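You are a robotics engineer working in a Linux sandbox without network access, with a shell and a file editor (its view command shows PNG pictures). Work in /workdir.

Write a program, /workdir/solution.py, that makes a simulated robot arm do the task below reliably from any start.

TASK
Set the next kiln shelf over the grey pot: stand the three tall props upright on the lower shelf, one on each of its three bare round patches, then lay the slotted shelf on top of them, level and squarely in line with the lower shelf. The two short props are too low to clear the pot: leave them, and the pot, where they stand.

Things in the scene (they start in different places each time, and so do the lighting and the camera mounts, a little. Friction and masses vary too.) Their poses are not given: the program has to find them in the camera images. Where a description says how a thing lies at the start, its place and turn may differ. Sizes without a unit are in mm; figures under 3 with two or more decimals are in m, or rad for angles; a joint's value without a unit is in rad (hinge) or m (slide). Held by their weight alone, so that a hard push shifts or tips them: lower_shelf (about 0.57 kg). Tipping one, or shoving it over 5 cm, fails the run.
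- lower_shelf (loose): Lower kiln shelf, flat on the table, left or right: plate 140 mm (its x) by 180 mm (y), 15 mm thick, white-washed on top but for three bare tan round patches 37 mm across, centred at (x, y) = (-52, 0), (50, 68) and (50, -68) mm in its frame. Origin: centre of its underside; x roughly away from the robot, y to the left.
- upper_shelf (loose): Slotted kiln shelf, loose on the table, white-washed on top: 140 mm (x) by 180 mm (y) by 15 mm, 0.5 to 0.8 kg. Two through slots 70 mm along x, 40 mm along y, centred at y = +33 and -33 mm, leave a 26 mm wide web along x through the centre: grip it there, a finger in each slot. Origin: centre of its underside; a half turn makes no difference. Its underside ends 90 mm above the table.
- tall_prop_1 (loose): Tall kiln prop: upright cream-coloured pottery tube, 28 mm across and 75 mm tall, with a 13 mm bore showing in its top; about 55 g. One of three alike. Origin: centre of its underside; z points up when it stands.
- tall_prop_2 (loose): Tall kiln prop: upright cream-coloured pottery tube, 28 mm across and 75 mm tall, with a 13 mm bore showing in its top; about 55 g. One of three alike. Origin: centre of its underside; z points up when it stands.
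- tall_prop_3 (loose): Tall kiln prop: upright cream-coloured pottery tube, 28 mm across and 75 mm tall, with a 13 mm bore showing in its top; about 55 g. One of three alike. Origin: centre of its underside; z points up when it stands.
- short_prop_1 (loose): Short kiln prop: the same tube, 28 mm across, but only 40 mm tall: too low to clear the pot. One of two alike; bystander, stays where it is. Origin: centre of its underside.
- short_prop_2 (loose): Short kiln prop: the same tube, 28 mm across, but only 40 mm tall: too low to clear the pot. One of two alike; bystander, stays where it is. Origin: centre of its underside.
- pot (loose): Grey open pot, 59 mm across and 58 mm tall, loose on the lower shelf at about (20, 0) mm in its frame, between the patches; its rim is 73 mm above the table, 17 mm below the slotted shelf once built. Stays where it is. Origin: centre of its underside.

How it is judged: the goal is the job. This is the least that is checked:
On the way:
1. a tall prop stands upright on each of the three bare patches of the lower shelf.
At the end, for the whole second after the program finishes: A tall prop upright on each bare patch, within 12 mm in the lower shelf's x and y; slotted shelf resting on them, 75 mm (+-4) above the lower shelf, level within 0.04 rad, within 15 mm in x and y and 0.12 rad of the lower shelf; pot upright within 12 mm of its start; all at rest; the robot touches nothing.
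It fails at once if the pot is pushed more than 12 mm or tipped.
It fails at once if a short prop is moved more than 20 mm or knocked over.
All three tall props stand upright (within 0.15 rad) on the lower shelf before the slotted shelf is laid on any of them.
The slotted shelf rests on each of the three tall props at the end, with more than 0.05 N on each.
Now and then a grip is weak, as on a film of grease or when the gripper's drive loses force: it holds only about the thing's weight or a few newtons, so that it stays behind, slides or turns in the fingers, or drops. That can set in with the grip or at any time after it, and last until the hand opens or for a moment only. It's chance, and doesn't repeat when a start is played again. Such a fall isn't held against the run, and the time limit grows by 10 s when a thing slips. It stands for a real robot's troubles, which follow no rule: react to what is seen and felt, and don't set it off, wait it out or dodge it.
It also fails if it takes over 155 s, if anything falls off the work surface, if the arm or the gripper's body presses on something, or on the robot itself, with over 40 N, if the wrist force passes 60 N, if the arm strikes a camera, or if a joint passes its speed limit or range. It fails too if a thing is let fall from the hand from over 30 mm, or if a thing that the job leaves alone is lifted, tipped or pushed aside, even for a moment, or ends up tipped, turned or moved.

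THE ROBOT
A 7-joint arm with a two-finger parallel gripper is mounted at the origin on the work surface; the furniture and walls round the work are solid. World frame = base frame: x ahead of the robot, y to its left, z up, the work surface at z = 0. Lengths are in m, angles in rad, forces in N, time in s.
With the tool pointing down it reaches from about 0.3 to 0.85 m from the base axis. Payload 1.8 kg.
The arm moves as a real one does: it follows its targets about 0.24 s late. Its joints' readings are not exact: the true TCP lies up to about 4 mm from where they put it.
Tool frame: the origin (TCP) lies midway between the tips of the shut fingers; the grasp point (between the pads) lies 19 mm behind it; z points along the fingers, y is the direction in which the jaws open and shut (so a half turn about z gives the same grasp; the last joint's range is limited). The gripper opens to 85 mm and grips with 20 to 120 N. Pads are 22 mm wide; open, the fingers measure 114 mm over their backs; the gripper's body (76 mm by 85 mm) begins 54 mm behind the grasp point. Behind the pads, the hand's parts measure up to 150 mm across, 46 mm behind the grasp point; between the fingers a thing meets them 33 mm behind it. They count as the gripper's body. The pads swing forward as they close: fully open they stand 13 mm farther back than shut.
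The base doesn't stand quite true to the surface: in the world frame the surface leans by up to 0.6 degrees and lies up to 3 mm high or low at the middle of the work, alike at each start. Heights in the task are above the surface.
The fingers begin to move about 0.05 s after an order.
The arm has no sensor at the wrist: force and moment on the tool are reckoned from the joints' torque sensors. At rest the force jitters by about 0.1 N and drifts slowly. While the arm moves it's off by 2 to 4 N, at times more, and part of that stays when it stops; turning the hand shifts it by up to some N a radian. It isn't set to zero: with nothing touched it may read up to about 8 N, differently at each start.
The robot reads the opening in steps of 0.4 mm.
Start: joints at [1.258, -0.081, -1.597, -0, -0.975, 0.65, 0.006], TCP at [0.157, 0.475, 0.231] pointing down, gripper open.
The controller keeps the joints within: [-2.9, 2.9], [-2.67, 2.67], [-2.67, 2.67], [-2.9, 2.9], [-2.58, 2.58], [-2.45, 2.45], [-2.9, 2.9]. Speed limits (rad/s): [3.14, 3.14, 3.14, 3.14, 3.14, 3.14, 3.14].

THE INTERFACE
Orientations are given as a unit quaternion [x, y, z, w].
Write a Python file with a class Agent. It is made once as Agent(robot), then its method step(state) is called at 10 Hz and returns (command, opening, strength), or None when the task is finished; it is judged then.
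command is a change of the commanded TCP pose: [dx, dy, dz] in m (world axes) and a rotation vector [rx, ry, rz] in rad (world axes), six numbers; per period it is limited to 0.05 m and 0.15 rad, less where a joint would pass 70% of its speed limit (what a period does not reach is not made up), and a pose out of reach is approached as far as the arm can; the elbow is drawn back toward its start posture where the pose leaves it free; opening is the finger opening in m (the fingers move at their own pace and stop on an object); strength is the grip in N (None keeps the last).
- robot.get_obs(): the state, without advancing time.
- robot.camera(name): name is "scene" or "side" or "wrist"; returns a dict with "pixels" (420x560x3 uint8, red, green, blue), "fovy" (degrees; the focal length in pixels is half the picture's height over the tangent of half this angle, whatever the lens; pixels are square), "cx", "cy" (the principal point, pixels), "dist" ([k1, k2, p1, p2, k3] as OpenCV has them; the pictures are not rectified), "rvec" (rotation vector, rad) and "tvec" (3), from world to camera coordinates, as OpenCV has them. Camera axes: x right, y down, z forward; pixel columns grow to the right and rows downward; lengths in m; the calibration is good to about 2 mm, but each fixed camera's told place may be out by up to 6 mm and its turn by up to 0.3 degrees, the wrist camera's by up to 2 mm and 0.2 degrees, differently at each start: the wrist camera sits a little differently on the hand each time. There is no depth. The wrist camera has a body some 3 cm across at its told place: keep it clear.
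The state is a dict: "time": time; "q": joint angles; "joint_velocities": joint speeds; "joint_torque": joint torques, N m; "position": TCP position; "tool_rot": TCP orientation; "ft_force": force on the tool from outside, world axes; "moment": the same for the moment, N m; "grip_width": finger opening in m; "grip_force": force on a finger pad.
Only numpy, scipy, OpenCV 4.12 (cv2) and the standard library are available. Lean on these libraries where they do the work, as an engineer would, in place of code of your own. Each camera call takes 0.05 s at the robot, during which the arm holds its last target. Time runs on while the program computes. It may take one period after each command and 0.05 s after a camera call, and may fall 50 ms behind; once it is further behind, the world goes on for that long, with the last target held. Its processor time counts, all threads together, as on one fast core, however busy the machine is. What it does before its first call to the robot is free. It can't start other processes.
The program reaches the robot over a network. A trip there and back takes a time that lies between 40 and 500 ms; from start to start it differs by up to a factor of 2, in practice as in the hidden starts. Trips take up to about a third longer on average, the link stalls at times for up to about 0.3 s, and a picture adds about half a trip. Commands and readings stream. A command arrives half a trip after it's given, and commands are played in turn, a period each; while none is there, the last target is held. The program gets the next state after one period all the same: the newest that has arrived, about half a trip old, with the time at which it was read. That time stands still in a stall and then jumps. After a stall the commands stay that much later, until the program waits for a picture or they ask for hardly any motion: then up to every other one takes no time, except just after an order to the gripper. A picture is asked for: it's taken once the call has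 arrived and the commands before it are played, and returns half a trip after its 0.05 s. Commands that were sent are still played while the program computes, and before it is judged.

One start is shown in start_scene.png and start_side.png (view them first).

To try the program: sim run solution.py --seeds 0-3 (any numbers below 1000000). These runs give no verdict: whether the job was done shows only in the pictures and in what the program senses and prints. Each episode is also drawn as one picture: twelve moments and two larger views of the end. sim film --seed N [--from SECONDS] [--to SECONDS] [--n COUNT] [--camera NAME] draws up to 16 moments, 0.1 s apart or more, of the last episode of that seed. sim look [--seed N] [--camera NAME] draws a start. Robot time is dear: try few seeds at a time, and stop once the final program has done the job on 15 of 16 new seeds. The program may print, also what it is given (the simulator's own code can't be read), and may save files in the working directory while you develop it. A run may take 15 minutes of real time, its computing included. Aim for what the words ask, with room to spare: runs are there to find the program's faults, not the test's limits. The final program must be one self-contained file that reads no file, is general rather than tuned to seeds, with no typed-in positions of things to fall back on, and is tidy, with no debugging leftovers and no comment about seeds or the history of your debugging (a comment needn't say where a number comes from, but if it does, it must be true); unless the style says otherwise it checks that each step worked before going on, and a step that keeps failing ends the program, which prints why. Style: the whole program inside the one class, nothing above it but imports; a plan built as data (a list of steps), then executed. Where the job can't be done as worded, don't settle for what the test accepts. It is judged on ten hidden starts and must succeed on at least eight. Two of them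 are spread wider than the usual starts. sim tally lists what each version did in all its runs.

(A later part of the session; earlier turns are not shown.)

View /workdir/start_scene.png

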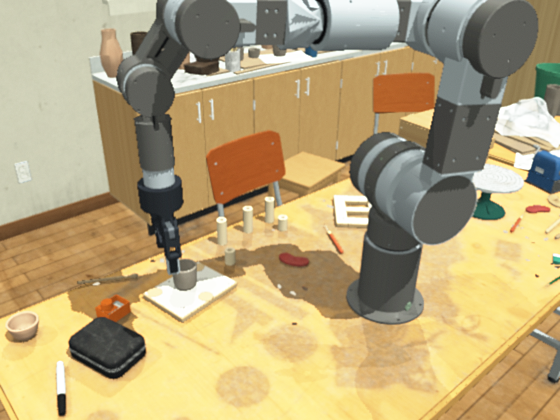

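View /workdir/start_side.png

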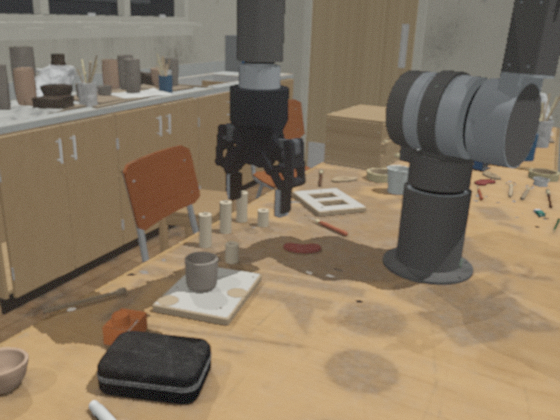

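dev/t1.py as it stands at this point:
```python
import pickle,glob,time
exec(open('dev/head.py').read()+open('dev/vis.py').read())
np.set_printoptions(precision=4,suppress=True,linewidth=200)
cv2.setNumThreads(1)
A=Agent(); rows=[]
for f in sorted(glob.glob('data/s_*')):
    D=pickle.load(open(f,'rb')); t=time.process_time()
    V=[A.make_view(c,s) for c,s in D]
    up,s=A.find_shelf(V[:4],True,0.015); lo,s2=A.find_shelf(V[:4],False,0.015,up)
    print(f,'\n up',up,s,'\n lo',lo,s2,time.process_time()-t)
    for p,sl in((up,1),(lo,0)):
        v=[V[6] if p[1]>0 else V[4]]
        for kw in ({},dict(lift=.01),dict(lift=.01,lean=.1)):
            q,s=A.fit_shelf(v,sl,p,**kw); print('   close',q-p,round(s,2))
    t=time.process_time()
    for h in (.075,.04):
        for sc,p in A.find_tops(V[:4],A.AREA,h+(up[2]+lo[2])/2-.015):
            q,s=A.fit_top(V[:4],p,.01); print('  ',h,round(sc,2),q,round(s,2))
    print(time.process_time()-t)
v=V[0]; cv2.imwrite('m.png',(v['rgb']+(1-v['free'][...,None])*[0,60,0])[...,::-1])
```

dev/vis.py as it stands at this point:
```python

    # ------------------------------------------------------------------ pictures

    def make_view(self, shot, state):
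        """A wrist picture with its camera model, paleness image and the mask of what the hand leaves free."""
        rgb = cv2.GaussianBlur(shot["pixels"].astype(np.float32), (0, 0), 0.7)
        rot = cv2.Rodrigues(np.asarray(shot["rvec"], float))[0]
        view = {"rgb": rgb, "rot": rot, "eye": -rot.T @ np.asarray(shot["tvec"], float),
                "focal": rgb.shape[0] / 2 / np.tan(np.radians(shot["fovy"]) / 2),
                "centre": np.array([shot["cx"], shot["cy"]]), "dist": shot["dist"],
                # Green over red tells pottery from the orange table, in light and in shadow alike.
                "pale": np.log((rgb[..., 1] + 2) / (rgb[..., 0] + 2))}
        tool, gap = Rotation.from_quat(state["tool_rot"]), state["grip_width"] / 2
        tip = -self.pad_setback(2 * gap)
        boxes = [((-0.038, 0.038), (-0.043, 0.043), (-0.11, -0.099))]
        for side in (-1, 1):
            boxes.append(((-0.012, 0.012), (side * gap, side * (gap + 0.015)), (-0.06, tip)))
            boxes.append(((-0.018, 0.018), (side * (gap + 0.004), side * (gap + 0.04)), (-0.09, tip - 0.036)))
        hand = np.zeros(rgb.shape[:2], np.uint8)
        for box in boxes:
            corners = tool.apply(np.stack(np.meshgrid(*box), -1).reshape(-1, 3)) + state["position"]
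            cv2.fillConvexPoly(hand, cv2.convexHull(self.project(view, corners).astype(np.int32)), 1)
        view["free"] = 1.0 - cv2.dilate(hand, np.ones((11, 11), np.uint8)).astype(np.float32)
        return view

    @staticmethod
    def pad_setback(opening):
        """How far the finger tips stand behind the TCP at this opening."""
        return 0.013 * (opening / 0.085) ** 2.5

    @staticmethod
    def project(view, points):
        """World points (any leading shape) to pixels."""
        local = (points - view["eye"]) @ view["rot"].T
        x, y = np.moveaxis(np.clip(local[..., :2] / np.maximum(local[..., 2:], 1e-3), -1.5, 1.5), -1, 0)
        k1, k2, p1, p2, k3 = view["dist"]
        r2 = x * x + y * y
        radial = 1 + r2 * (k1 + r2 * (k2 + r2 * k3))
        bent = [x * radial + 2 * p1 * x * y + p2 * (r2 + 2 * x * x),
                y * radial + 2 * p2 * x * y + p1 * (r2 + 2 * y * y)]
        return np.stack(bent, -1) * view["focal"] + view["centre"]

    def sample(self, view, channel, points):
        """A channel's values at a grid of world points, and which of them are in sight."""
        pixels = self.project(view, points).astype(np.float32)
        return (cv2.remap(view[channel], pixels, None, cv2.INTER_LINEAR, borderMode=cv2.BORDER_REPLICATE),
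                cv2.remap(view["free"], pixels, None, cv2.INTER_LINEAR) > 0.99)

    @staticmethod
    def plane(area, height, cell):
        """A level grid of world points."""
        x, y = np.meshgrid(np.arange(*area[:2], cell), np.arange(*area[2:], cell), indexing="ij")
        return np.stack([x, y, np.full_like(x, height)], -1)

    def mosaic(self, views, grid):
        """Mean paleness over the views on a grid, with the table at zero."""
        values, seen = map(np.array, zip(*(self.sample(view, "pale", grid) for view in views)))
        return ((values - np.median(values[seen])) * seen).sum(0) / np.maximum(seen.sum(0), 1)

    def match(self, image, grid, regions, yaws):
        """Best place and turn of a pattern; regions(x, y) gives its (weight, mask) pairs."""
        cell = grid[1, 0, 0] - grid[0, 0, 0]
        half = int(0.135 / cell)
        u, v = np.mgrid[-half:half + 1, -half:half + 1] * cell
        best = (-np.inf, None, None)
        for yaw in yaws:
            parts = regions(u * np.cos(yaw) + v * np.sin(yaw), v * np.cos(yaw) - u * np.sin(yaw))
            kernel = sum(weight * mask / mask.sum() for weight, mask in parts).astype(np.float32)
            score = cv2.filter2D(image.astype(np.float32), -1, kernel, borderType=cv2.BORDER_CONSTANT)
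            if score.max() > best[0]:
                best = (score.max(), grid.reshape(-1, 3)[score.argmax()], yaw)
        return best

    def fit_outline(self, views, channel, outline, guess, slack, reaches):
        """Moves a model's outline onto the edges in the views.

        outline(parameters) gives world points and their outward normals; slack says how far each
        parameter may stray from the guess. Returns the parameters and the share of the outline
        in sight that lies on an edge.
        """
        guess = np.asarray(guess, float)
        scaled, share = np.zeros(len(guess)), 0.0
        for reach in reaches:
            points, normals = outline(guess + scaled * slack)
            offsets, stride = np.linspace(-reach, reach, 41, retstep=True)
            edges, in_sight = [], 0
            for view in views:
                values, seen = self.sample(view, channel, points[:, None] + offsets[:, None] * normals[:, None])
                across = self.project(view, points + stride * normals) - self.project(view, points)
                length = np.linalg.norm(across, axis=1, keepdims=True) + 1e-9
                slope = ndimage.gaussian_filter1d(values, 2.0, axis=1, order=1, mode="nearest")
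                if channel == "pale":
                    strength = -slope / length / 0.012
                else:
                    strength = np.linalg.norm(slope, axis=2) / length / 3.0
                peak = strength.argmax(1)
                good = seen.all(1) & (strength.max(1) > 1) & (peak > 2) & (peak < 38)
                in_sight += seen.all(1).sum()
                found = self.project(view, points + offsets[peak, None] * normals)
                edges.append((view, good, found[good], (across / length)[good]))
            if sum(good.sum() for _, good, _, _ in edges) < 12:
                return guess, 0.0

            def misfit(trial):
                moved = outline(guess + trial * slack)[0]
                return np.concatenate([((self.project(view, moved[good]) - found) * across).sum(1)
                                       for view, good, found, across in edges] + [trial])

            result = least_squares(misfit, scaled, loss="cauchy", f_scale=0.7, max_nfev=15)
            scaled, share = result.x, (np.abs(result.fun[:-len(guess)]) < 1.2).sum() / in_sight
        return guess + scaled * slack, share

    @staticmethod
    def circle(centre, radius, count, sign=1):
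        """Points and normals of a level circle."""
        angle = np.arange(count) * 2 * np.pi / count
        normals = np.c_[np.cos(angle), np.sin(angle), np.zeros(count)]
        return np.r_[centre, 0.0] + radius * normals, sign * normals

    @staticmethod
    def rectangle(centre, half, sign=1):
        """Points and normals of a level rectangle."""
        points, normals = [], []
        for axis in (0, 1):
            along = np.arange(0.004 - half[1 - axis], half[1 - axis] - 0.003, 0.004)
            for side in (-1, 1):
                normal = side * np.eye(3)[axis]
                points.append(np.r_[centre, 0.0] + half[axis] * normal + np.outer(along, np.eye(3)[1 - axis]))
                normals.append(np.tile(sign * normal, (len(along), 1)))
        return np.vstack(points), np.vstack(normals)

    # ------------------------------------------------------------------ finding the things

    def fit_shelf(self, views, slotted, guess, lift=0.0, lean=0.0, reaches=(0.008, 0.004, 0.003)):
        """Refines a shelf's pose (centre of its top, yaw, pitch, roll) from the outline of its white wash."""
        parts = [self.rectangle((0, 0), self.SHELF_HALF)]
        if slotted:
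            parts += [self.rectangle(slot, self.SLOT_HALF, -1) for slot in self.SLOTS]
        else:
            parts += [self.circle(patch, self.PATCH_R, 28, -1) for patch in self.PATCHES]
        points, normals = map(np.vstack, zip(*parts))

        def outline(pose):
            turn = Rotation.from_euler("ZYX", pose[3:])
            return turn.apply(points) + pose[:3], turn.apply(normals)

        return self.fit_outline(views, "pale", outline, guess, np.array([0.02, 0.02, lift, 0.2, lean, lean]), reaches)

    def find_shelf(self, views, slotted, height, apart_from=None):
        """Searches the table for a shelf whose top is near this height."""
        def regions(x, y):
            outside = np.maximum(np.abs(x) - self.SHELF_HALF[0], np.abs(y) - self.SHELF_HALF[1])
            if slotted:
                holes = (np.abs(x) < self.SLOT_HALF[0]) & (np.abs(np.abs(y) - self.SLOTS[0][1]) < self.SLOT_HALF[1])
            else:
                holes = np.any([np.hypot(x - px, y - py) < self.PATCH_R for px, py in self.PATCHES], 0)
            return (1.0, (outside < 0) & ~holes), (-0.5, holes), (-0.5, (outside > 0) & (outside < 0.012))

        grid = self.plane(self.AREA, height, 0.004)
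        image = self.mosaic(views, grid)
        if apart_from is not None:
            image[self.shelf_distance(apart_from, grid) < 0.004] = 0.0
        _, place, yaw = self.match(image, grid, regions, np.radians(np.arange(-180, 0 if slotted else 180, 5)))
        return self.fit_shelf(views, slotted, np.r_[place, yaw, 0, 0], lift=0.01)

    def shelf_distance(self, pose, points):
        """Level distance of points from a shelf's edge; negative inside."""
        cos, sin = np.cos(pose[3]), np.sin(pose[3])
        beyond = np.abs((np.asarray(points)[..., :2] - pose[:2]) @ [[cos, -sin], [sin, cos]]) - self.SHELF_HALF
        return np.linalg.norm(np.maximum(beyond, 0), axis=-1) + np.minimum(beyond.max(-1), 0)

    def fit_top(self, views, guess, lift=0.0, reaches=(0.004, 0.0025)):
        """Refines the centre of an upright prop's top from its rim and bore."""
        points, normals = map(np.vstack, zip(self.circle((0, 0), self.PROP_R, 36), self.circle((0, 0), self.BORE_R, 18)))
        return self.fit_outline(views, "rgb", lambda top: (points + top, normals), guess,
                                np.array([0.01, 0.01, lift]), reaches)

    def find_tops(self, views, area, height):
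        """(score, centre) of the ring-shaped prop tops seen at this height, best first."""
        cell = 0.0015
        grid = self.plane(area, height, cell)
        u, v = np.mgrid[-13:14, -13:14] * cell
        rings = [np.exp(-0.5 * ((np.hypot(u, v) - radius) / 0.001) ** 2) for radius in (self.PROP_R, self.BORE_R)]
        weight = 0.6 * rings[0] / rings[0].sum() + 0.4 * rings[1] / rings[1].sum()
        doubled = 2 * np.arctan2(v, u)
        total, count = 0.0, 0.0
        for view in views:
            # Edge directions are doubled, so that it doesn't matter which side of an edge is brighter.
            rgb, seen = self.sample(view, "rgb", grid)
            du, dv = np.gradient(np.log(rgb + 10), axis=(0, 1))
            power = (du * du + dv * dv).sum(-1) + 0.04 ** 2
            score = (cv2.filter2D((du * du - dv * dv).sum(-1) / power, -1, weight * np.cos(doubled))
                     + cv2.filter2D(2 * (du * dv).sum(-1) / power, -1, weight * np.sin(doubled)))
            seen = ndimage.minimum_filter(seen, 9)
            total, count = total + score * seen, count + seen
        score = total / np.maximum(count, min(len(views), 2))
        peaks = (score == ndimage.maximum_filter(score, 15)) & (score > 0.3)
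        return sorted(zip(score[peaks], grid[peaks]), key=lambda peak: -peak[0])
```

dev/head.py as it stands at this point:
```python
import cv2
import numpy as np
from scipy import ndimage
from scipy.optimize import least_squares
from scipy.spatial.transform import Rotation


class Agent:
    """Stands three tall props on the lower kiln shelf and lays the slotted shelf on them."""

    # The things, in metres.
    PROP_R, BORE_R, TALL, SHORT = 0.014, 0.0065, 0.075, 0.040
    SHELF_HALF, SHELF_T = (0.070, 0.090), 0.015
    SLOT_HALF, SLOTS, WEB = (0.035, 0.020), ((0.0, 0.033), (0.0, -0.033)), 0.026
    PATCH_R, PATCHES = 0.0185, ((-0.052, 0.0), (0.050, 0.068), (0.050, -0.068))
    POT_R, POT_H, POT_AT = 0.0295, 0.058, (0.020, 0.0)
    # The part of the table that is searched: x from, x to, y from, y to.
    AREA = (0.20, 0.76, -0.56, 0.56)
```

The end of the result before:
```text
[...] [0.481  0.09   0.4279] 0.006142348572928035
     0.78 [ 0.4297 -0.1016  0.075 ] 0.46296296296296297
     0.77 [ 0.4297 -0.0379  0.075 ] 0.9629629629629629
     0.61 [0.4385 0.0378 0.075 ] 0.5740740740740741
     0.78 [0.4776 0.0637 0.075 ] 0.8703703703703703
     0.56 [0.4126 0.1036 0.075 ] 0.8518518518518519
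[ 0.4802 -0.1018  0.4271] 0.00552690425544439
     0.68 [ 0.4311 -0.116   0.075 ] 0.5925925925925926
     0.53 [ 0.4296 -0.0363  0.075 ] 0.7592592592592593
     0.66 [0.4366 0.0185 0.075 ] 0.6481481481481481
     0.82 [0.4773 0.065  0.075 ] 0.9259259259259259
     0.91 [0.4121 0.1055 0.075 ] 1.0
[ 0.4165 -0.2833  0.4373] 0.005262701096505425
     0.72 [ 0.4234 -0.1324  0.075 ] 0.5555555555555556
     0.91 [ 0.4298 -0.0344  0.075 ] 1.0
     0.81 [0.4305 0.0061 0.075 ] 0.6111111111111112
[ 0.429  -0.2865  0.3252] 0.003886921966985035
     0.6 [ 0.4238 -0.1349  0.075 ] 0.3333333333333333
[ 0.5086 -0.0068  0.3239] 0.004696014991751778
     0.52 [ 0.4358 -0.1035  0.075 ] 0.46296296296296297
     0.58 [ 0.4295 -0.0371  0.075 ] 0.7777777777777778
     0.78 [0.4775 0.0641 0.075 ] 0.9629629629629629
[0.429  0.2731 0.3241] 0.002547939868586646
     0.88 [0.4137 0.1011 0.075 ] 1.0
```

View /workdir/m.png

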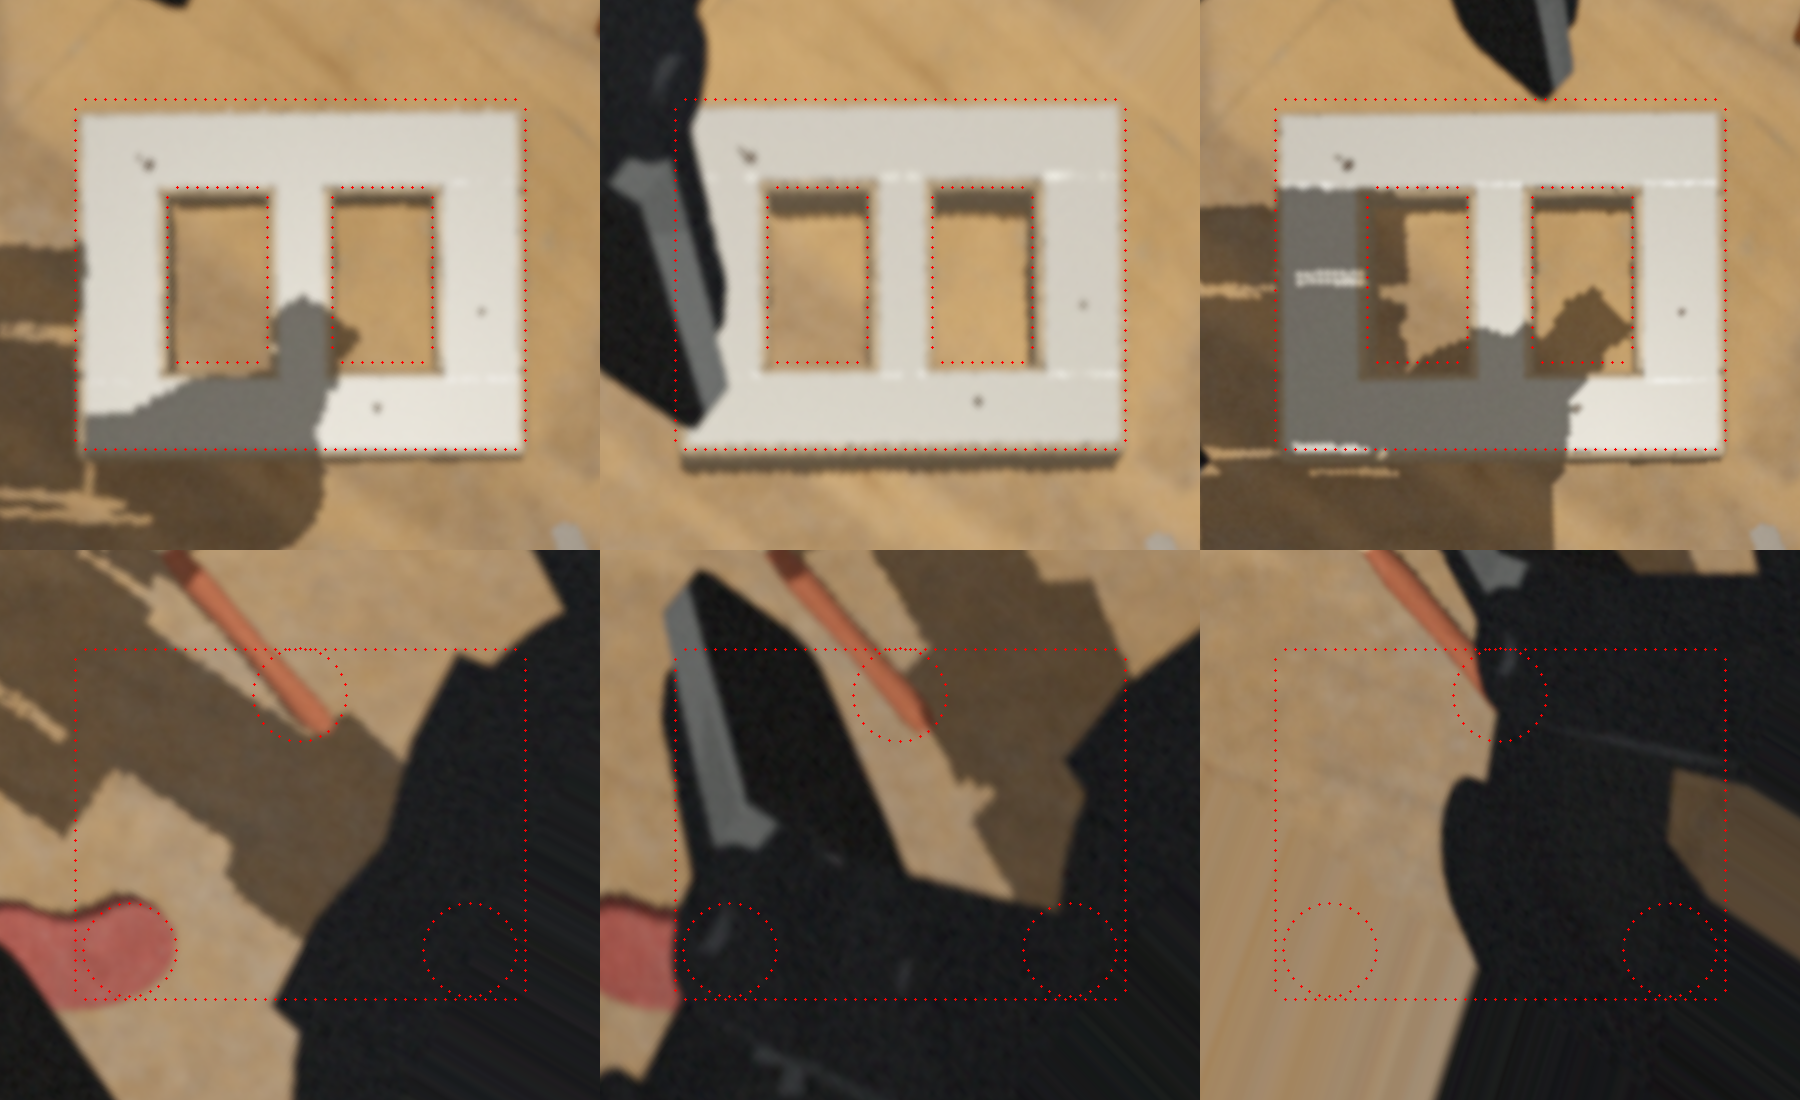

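```bash
cd /workdir; python3 - <<'E'
s=open('dev/vis.py').read()
s=s.replace("((-0.038, 0.038), (-0.043, 0.043), (-0.11, -0.099))","((-0.038, 0.038), (-0.06, 0.06), (-0.11, -0.0985))")
s=s.replace("""        return ((values - np.median(values[seen])) * seen).sum(0) / np.maximum(seen.sum(0), 1)""",
"""        return (np.clip(values - np.median(values[seen]), 0, 0.2) * seen).sum(0) / np.maximum(seen.sum(0), 1)""")
s=s.replace("""        view["free"] = 1.0""","""        hand[rgb.max(2) < 35] = 1
        view["free"] = 1.0""") if 0 else s
s=s.replace("parts = [self.rectangle((0, 0), self.SHELF_HALF)]","parts = [self.rectangle((0, 0), np.subtract(self.SHELF_HALF, self.BARE_EDGE))]")
s=s.replace("self.rectangle(slot, self.SLOT_HALF, -1)","self.rectangle(slot, np.add(self.SLOT_HALF, self.BARE_EDGE), -1)")
s=s.replace("(side * (gap + 0.004), side * (gap + 0.04)), (-0.09, tip - 0.036))","(side * (gap - 0.003), side * (gap + 0.04)), (-0.11, tip - 0.036))")
s=s.replace("""        hand = np.zeros(""","""            boxes.append(((-0.02, 0.02), (side * 0.6 * gap, side * 0.06), (-0.11, tip - 0.058)))
        hand = np.zeros(""")
s=s[:s.index("    def find_tops")]+'''    def find_tops(self, view, area, height):
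        """Where ring-shaped prop tops would be if they lay at this height, the clearest first."""
        cell = 0.0015
        grid = self.plane(area, height, cell)
        u, v = np.mgrid[-13:14, -13:14] * cell
        rim, bore = (np.exp(-0.5 * ((np.hypot(u, v) - radius) / 0.001) ** 2) for radius in (self.PROP_R, self.BORE_R))
        weight = 0.6 * rim / rim.sum() + 0.4 * bore / bore.sum()
        # Edge directions are doubled, so that it doesn't matter which side of an edge is brighter.
        doubled = 2 * np.arctan2(v, u)
        rgb, seen = self.sample(view, "rgb", grid)
        du, dv = np.gradient(np.log(rgb + 10), axis=(0, 1))
        power = (du * du + dv * dv).sum(-1) + 0.04 ** 2
        score = (cv2.filter2D((du * du - dv * dv).sum(-1) / power, -1, weight * np.cos(doubled))
                 + cv2.filter2D(2 * (du * dv).sum(-1) / power, -1, weight * np.sin(doubled)))
        peaks = (score == ndimage.maximum_filter(score, 15)) & (score > 0.4) & seen
        return grid[peaks][np.argsort(-score[peaks])]

    def find_props(self, views, height):
        """Tops of the upright props that reach about this height, each triangulated from several views."""
        sightings = [(view, top) for view in views for top in self.find_tops(view, self.AREA, height)]
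        tops = []
        for _, first in sightings:
            group = [(view, top) for view, top in sightings if np.linalg.norm(top - first) < 0.008]
            if len(group) < 2 or any(np.linalg.norm(top - first) < 0.02 for top in tops):
                continue
            rays = [top - view["eye"] for view, top in group]
            across = [np.eye(3) - np.outer(ray, ray) / (ray @ ray) for ray in rays]
            crossing = np.linalg.solve(sum(across), sum(a @ top for a, (_, top) in zip(across, group)))
            top, share = self.fit_top([view for view, _ in group], crossing, lift=0.01)
            if share > 0.72 and abs(top[2] - height) < 0.008:
                tops.append(top)
        return tops
'''
open('dev/vis.py','w').write(s)
s=open('dev/head.py').read()
s=s.replace("    # The part of","    BARE_EDGE = 0.002  # the white wash stops this far short of a shelf's edges\n    # The part of")
open('dev/head.py','w').write(s)
s=open('dev/t1.py').read()
a=s.index("        for sc,p in A.find_tops"); b=s.index("    print(time.process_time()-t)\nv=")
s=s[:a]+"        for q in A.find_props(V[:4],h+(up[2]+lo[2])/2-.015): print('  ',h,q,A.fit_top(V[:4],q)[1])\n"+s[b:]
open('dev/t1.py','w').write(s)
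E
python3 dev/t1.py
```

View /workdir/m.png

```text
data/s_0.1587.pkl 
 up [ 0.3211  0.3033  0.0185 -1.3816  0.      0.    ] 0.7654584221748401 
 lo [ 0.3049 -0.2831  0.0161  0.3743  0.      0.    ] 0.5956521739130435 0.403286151
   close [ 0.0005 -0.0002  0.     -0.0026  0.      0.    ] 0.55
   close [-0.0004  0.0005 -0.0054 -0.0007  0.      0.    ] 0.74
   close [-0.0003  0.0005 -0.0048 -0.0004  0.0019  0.0108] 0.75
   close [ 0.0005  0.0005  0.     -0.0006  0.      0.    ] 0.44
   close [-0.0017  0.0009 -0.0055 -0.0018  0.      0.    ] 0.67
   close [-0.0016  0.001  -0.0051 -0.0011 -0.0069 -0.0046] 0.69
   0.075 [0.4347 0.1209 0.0777] 0.9691358024691358
   0.075 [ 0.4724 -0.1099  0.0772] 0.9629629629629629
   0.075 [ 0.3877 -0.1778  0.0776] 0.9382716049382716
   0.04 [0.4029 0.0385 0.0437] 0.9768518518518519
   0.04 [0.4722 0.2189 0.0429] 0.9876543209876543
0.841162757
data/s_0.2013.pkl 
 up [ 0.3066 -0.3372  0.017  -0.2335  0.      0.    ] 0.7817460317460317 
 lo [ 0.2942  0.3158  0.0163 -0.1439  0.      0.    ] 0.6275510204081632 0.38925542
   close [0.0003 0.0001 0.     0.0069 0.     0.    ] 0.67
   close [-0.0006 -0.0002 -0.0045  0.0078  0.      0.    ] 0.79
   close [-0.0007 -0.0002 -0.0054  0.0043  0.0028  0.0267] 0.8
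   close [-0.0002  0.0001  0.     -0.0021  0.      0.    ] 0.52
   close [-0.0023  0.001  -0.0043  0.0004  0.      0.    ] 0.73
   close [-0.002   0.0007 -0.0031 -0.0044 -0.0118  0.0153] 0.75
   0.075 [ 0.4724 -0.016   0.0774] 0.9861111111111112
   0.075 [0.486  0.0997 0.0769] 0.9629629629629629
   0.075 [ 0.4148 -0.1826  0.0774] 0.9753086419753086
   0.04 [0.4083 0.1149 0.0426] 1.0
   0.04 [0.43   0.0285 0.0429] 0.9907407407407407
0.6204255270000001
data/s_0.2265.pkl 
 up [ 0.3896  0.2613  0.0171 -3.1583  0.      0.    ] 0.8169014084507042 
 lo [ 0.4288 -0.2687  0.0151 -0.0278  0.      0.    ] 0.7246376811594203 0.3850260959999998
   close [-0.0005 -0.0006  0.     -0.0001  0.      0.    ] 0.69
   close [-0.0005 -0.0007 -0.0031  0.0021  0.      0.    ] 0.77
   close [-0.0009 -0.0006 -0.0022  0.0031  0.0359  0.0061] 0.8
   close [0.0005 0.0016 0.     0.0002 0.     0.    ] 0.44
   close [ 0.001   0.0016 -0.0051  0.0014  0.      0.    ] 0.64
   close [ 0.0005  0.0018 -0.0041  0.0007 -0.052  -0.0071] 0.73
   0.075 [ 0.4434 -0.0095  0.076 ] 0.9629629629629629
   0.075 [0.4342 0.117  0.0756] 0.9444444444444444
   0.075 [ 0.4785 -0.0794  0.0753] 0.9814814814814815
   0.04 [0.4735 0.0562 0.0411] 0.9611650485436893
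   0.04 [ 0.4108 -0.1278  0.0409] 0.9602272727272727
0.6214935740000005
data/s_1.7070.pkl 
 up [ 0.3308  0.3228  0.0204 -0.821   0.      0.    ] 0.814498933901919 
 lo [ 0.3719 -0.2593  0.0191  0.1531  0.      0.    ] 0.5414551607445008 0.3699545259999999
   close [ 0.0016 -0.0009  0.      0.0055  0.      0.    ] 0.48
   close [ 0.0005  0.0011 -0.0042  0.0104  0.      0.    ] 0.7
   close [ 0.0007  0.0014 -0.0043  0.0125 -0.0068 -0.0144] 0.73
   close [ 0.0006  0.001   0.     -0.0025  0.      0.    ] 0.46
   close [-0.0003  0.0016 -0.0067  0.0008  0.      0.    ] 0.66
   close [ 0.      0.0019 -0.006   0.0069  0.0042 -0.0215] 0.66
   0.075 [0.4777 0.0638 0.0775] 0.9259259259259259
   0.075 [ 0.43   -0.0368  0.0782] 0.9305555555555556
   0.075 [0.4131 0.1036 0.0782] 0.9135802469135802
   0.04 [0.4331 0.031  0.0438] 0.9537037037037037
   0.04 [ 0.4247 -0.1178  0.043 ] 0.9162011173184358
0.6126835740000001
data/s_2.4508.pkl 
 up [ 0.312  -0.2956  0.0183 -2.361   0.      0.    ] 0.7262357414448669 
 lo [ 0.2972  0.3527  0.0194 -0.1862  0.      0.    ] 0.578125 0.3819912829999996
   close [-0.0006 -0.      0.     -0.0018  0.      0.    ] 0.57
   close [-0.0015 -0.0002 -0.0063  0.0012  0.      0.    ] 0.68
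   close [-0.0015  0.     -0.0046  0.0017 -0.0101  0.0277] 0.74
   close [-0.001  -0.0002  0.      0.0007  0.      0.    ] 0.51
   close [-0.0023  0.0021 -0.006   0.0004  0.      0.    ] 0.7
   close [-0.0025  0.0016 -0.0058 -0.0055  0.0013  0.0237] 0.68
   0.075 [0.4103 0.2049 0.0787] 0.9259259259259259
   0.075 [0.4141 0.1328 0.0784] 0.9814814814814815
   0.075 [ 0.4567 -0.2049  0.077 ] 0.9506172839506173
   0.04 [ 0.462  -0.053   0.0434] 0.9583333333333334
   0.04 [0.3896 0.0232 0.0441] 0.9351851851851852
0.6829597290000002
data/s_5.3334.pkl 
 up [ 0.3849 -0.284   0.0161 -1.366   0.      0.    ] 0.6966463414634146 
 lo [ 0.3675  0.2501  0.0145 -0.1471  0.      0.    ] 0.6049618320610687 0.4371628670000005
   close [0.0008 0.0004 0.     0.0077 0.     0.    ] 0.56
   close [ 0.0003  0.0016 -0.004   0.0017  0.      0.    ] 0.71
   close [ 0.0008  0.002  -0.0045  0.0025 -0.0076 -0.031 ] 0.73
   close [ 0.001  -0.0011  0.     -0.0022  0.      0.    ] 0.44
   close [-0.0004 -0.0017 -0.0055  0.0002  0.      0.    ] 0.67
   close [-0.0005 -0.0016 -0.0051  0.001  -0.0205 -0.0025] 0.66
   0.075 [ 0.4336 -0.0304  0.0757] 0.9259259259259259
   0.075 [0.4768 0.1746 0.0753] 0.9135802469135802
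   0.075 [ 0.4726 -0.0864  0.0749] 0.9074074074074074
   0.04 [ 0.4883 -0.0102  0.0407] 0.9166666666666666
   0.04 [0.4851 0.0832 0.0405] 0.8950617283950617
0.7300108850000004
[ WARN:0@7.660] global loadsave.cpp:1063 imwrite_ Unsupported depth image for selected encoder is fallbacked to CV_8U.
```

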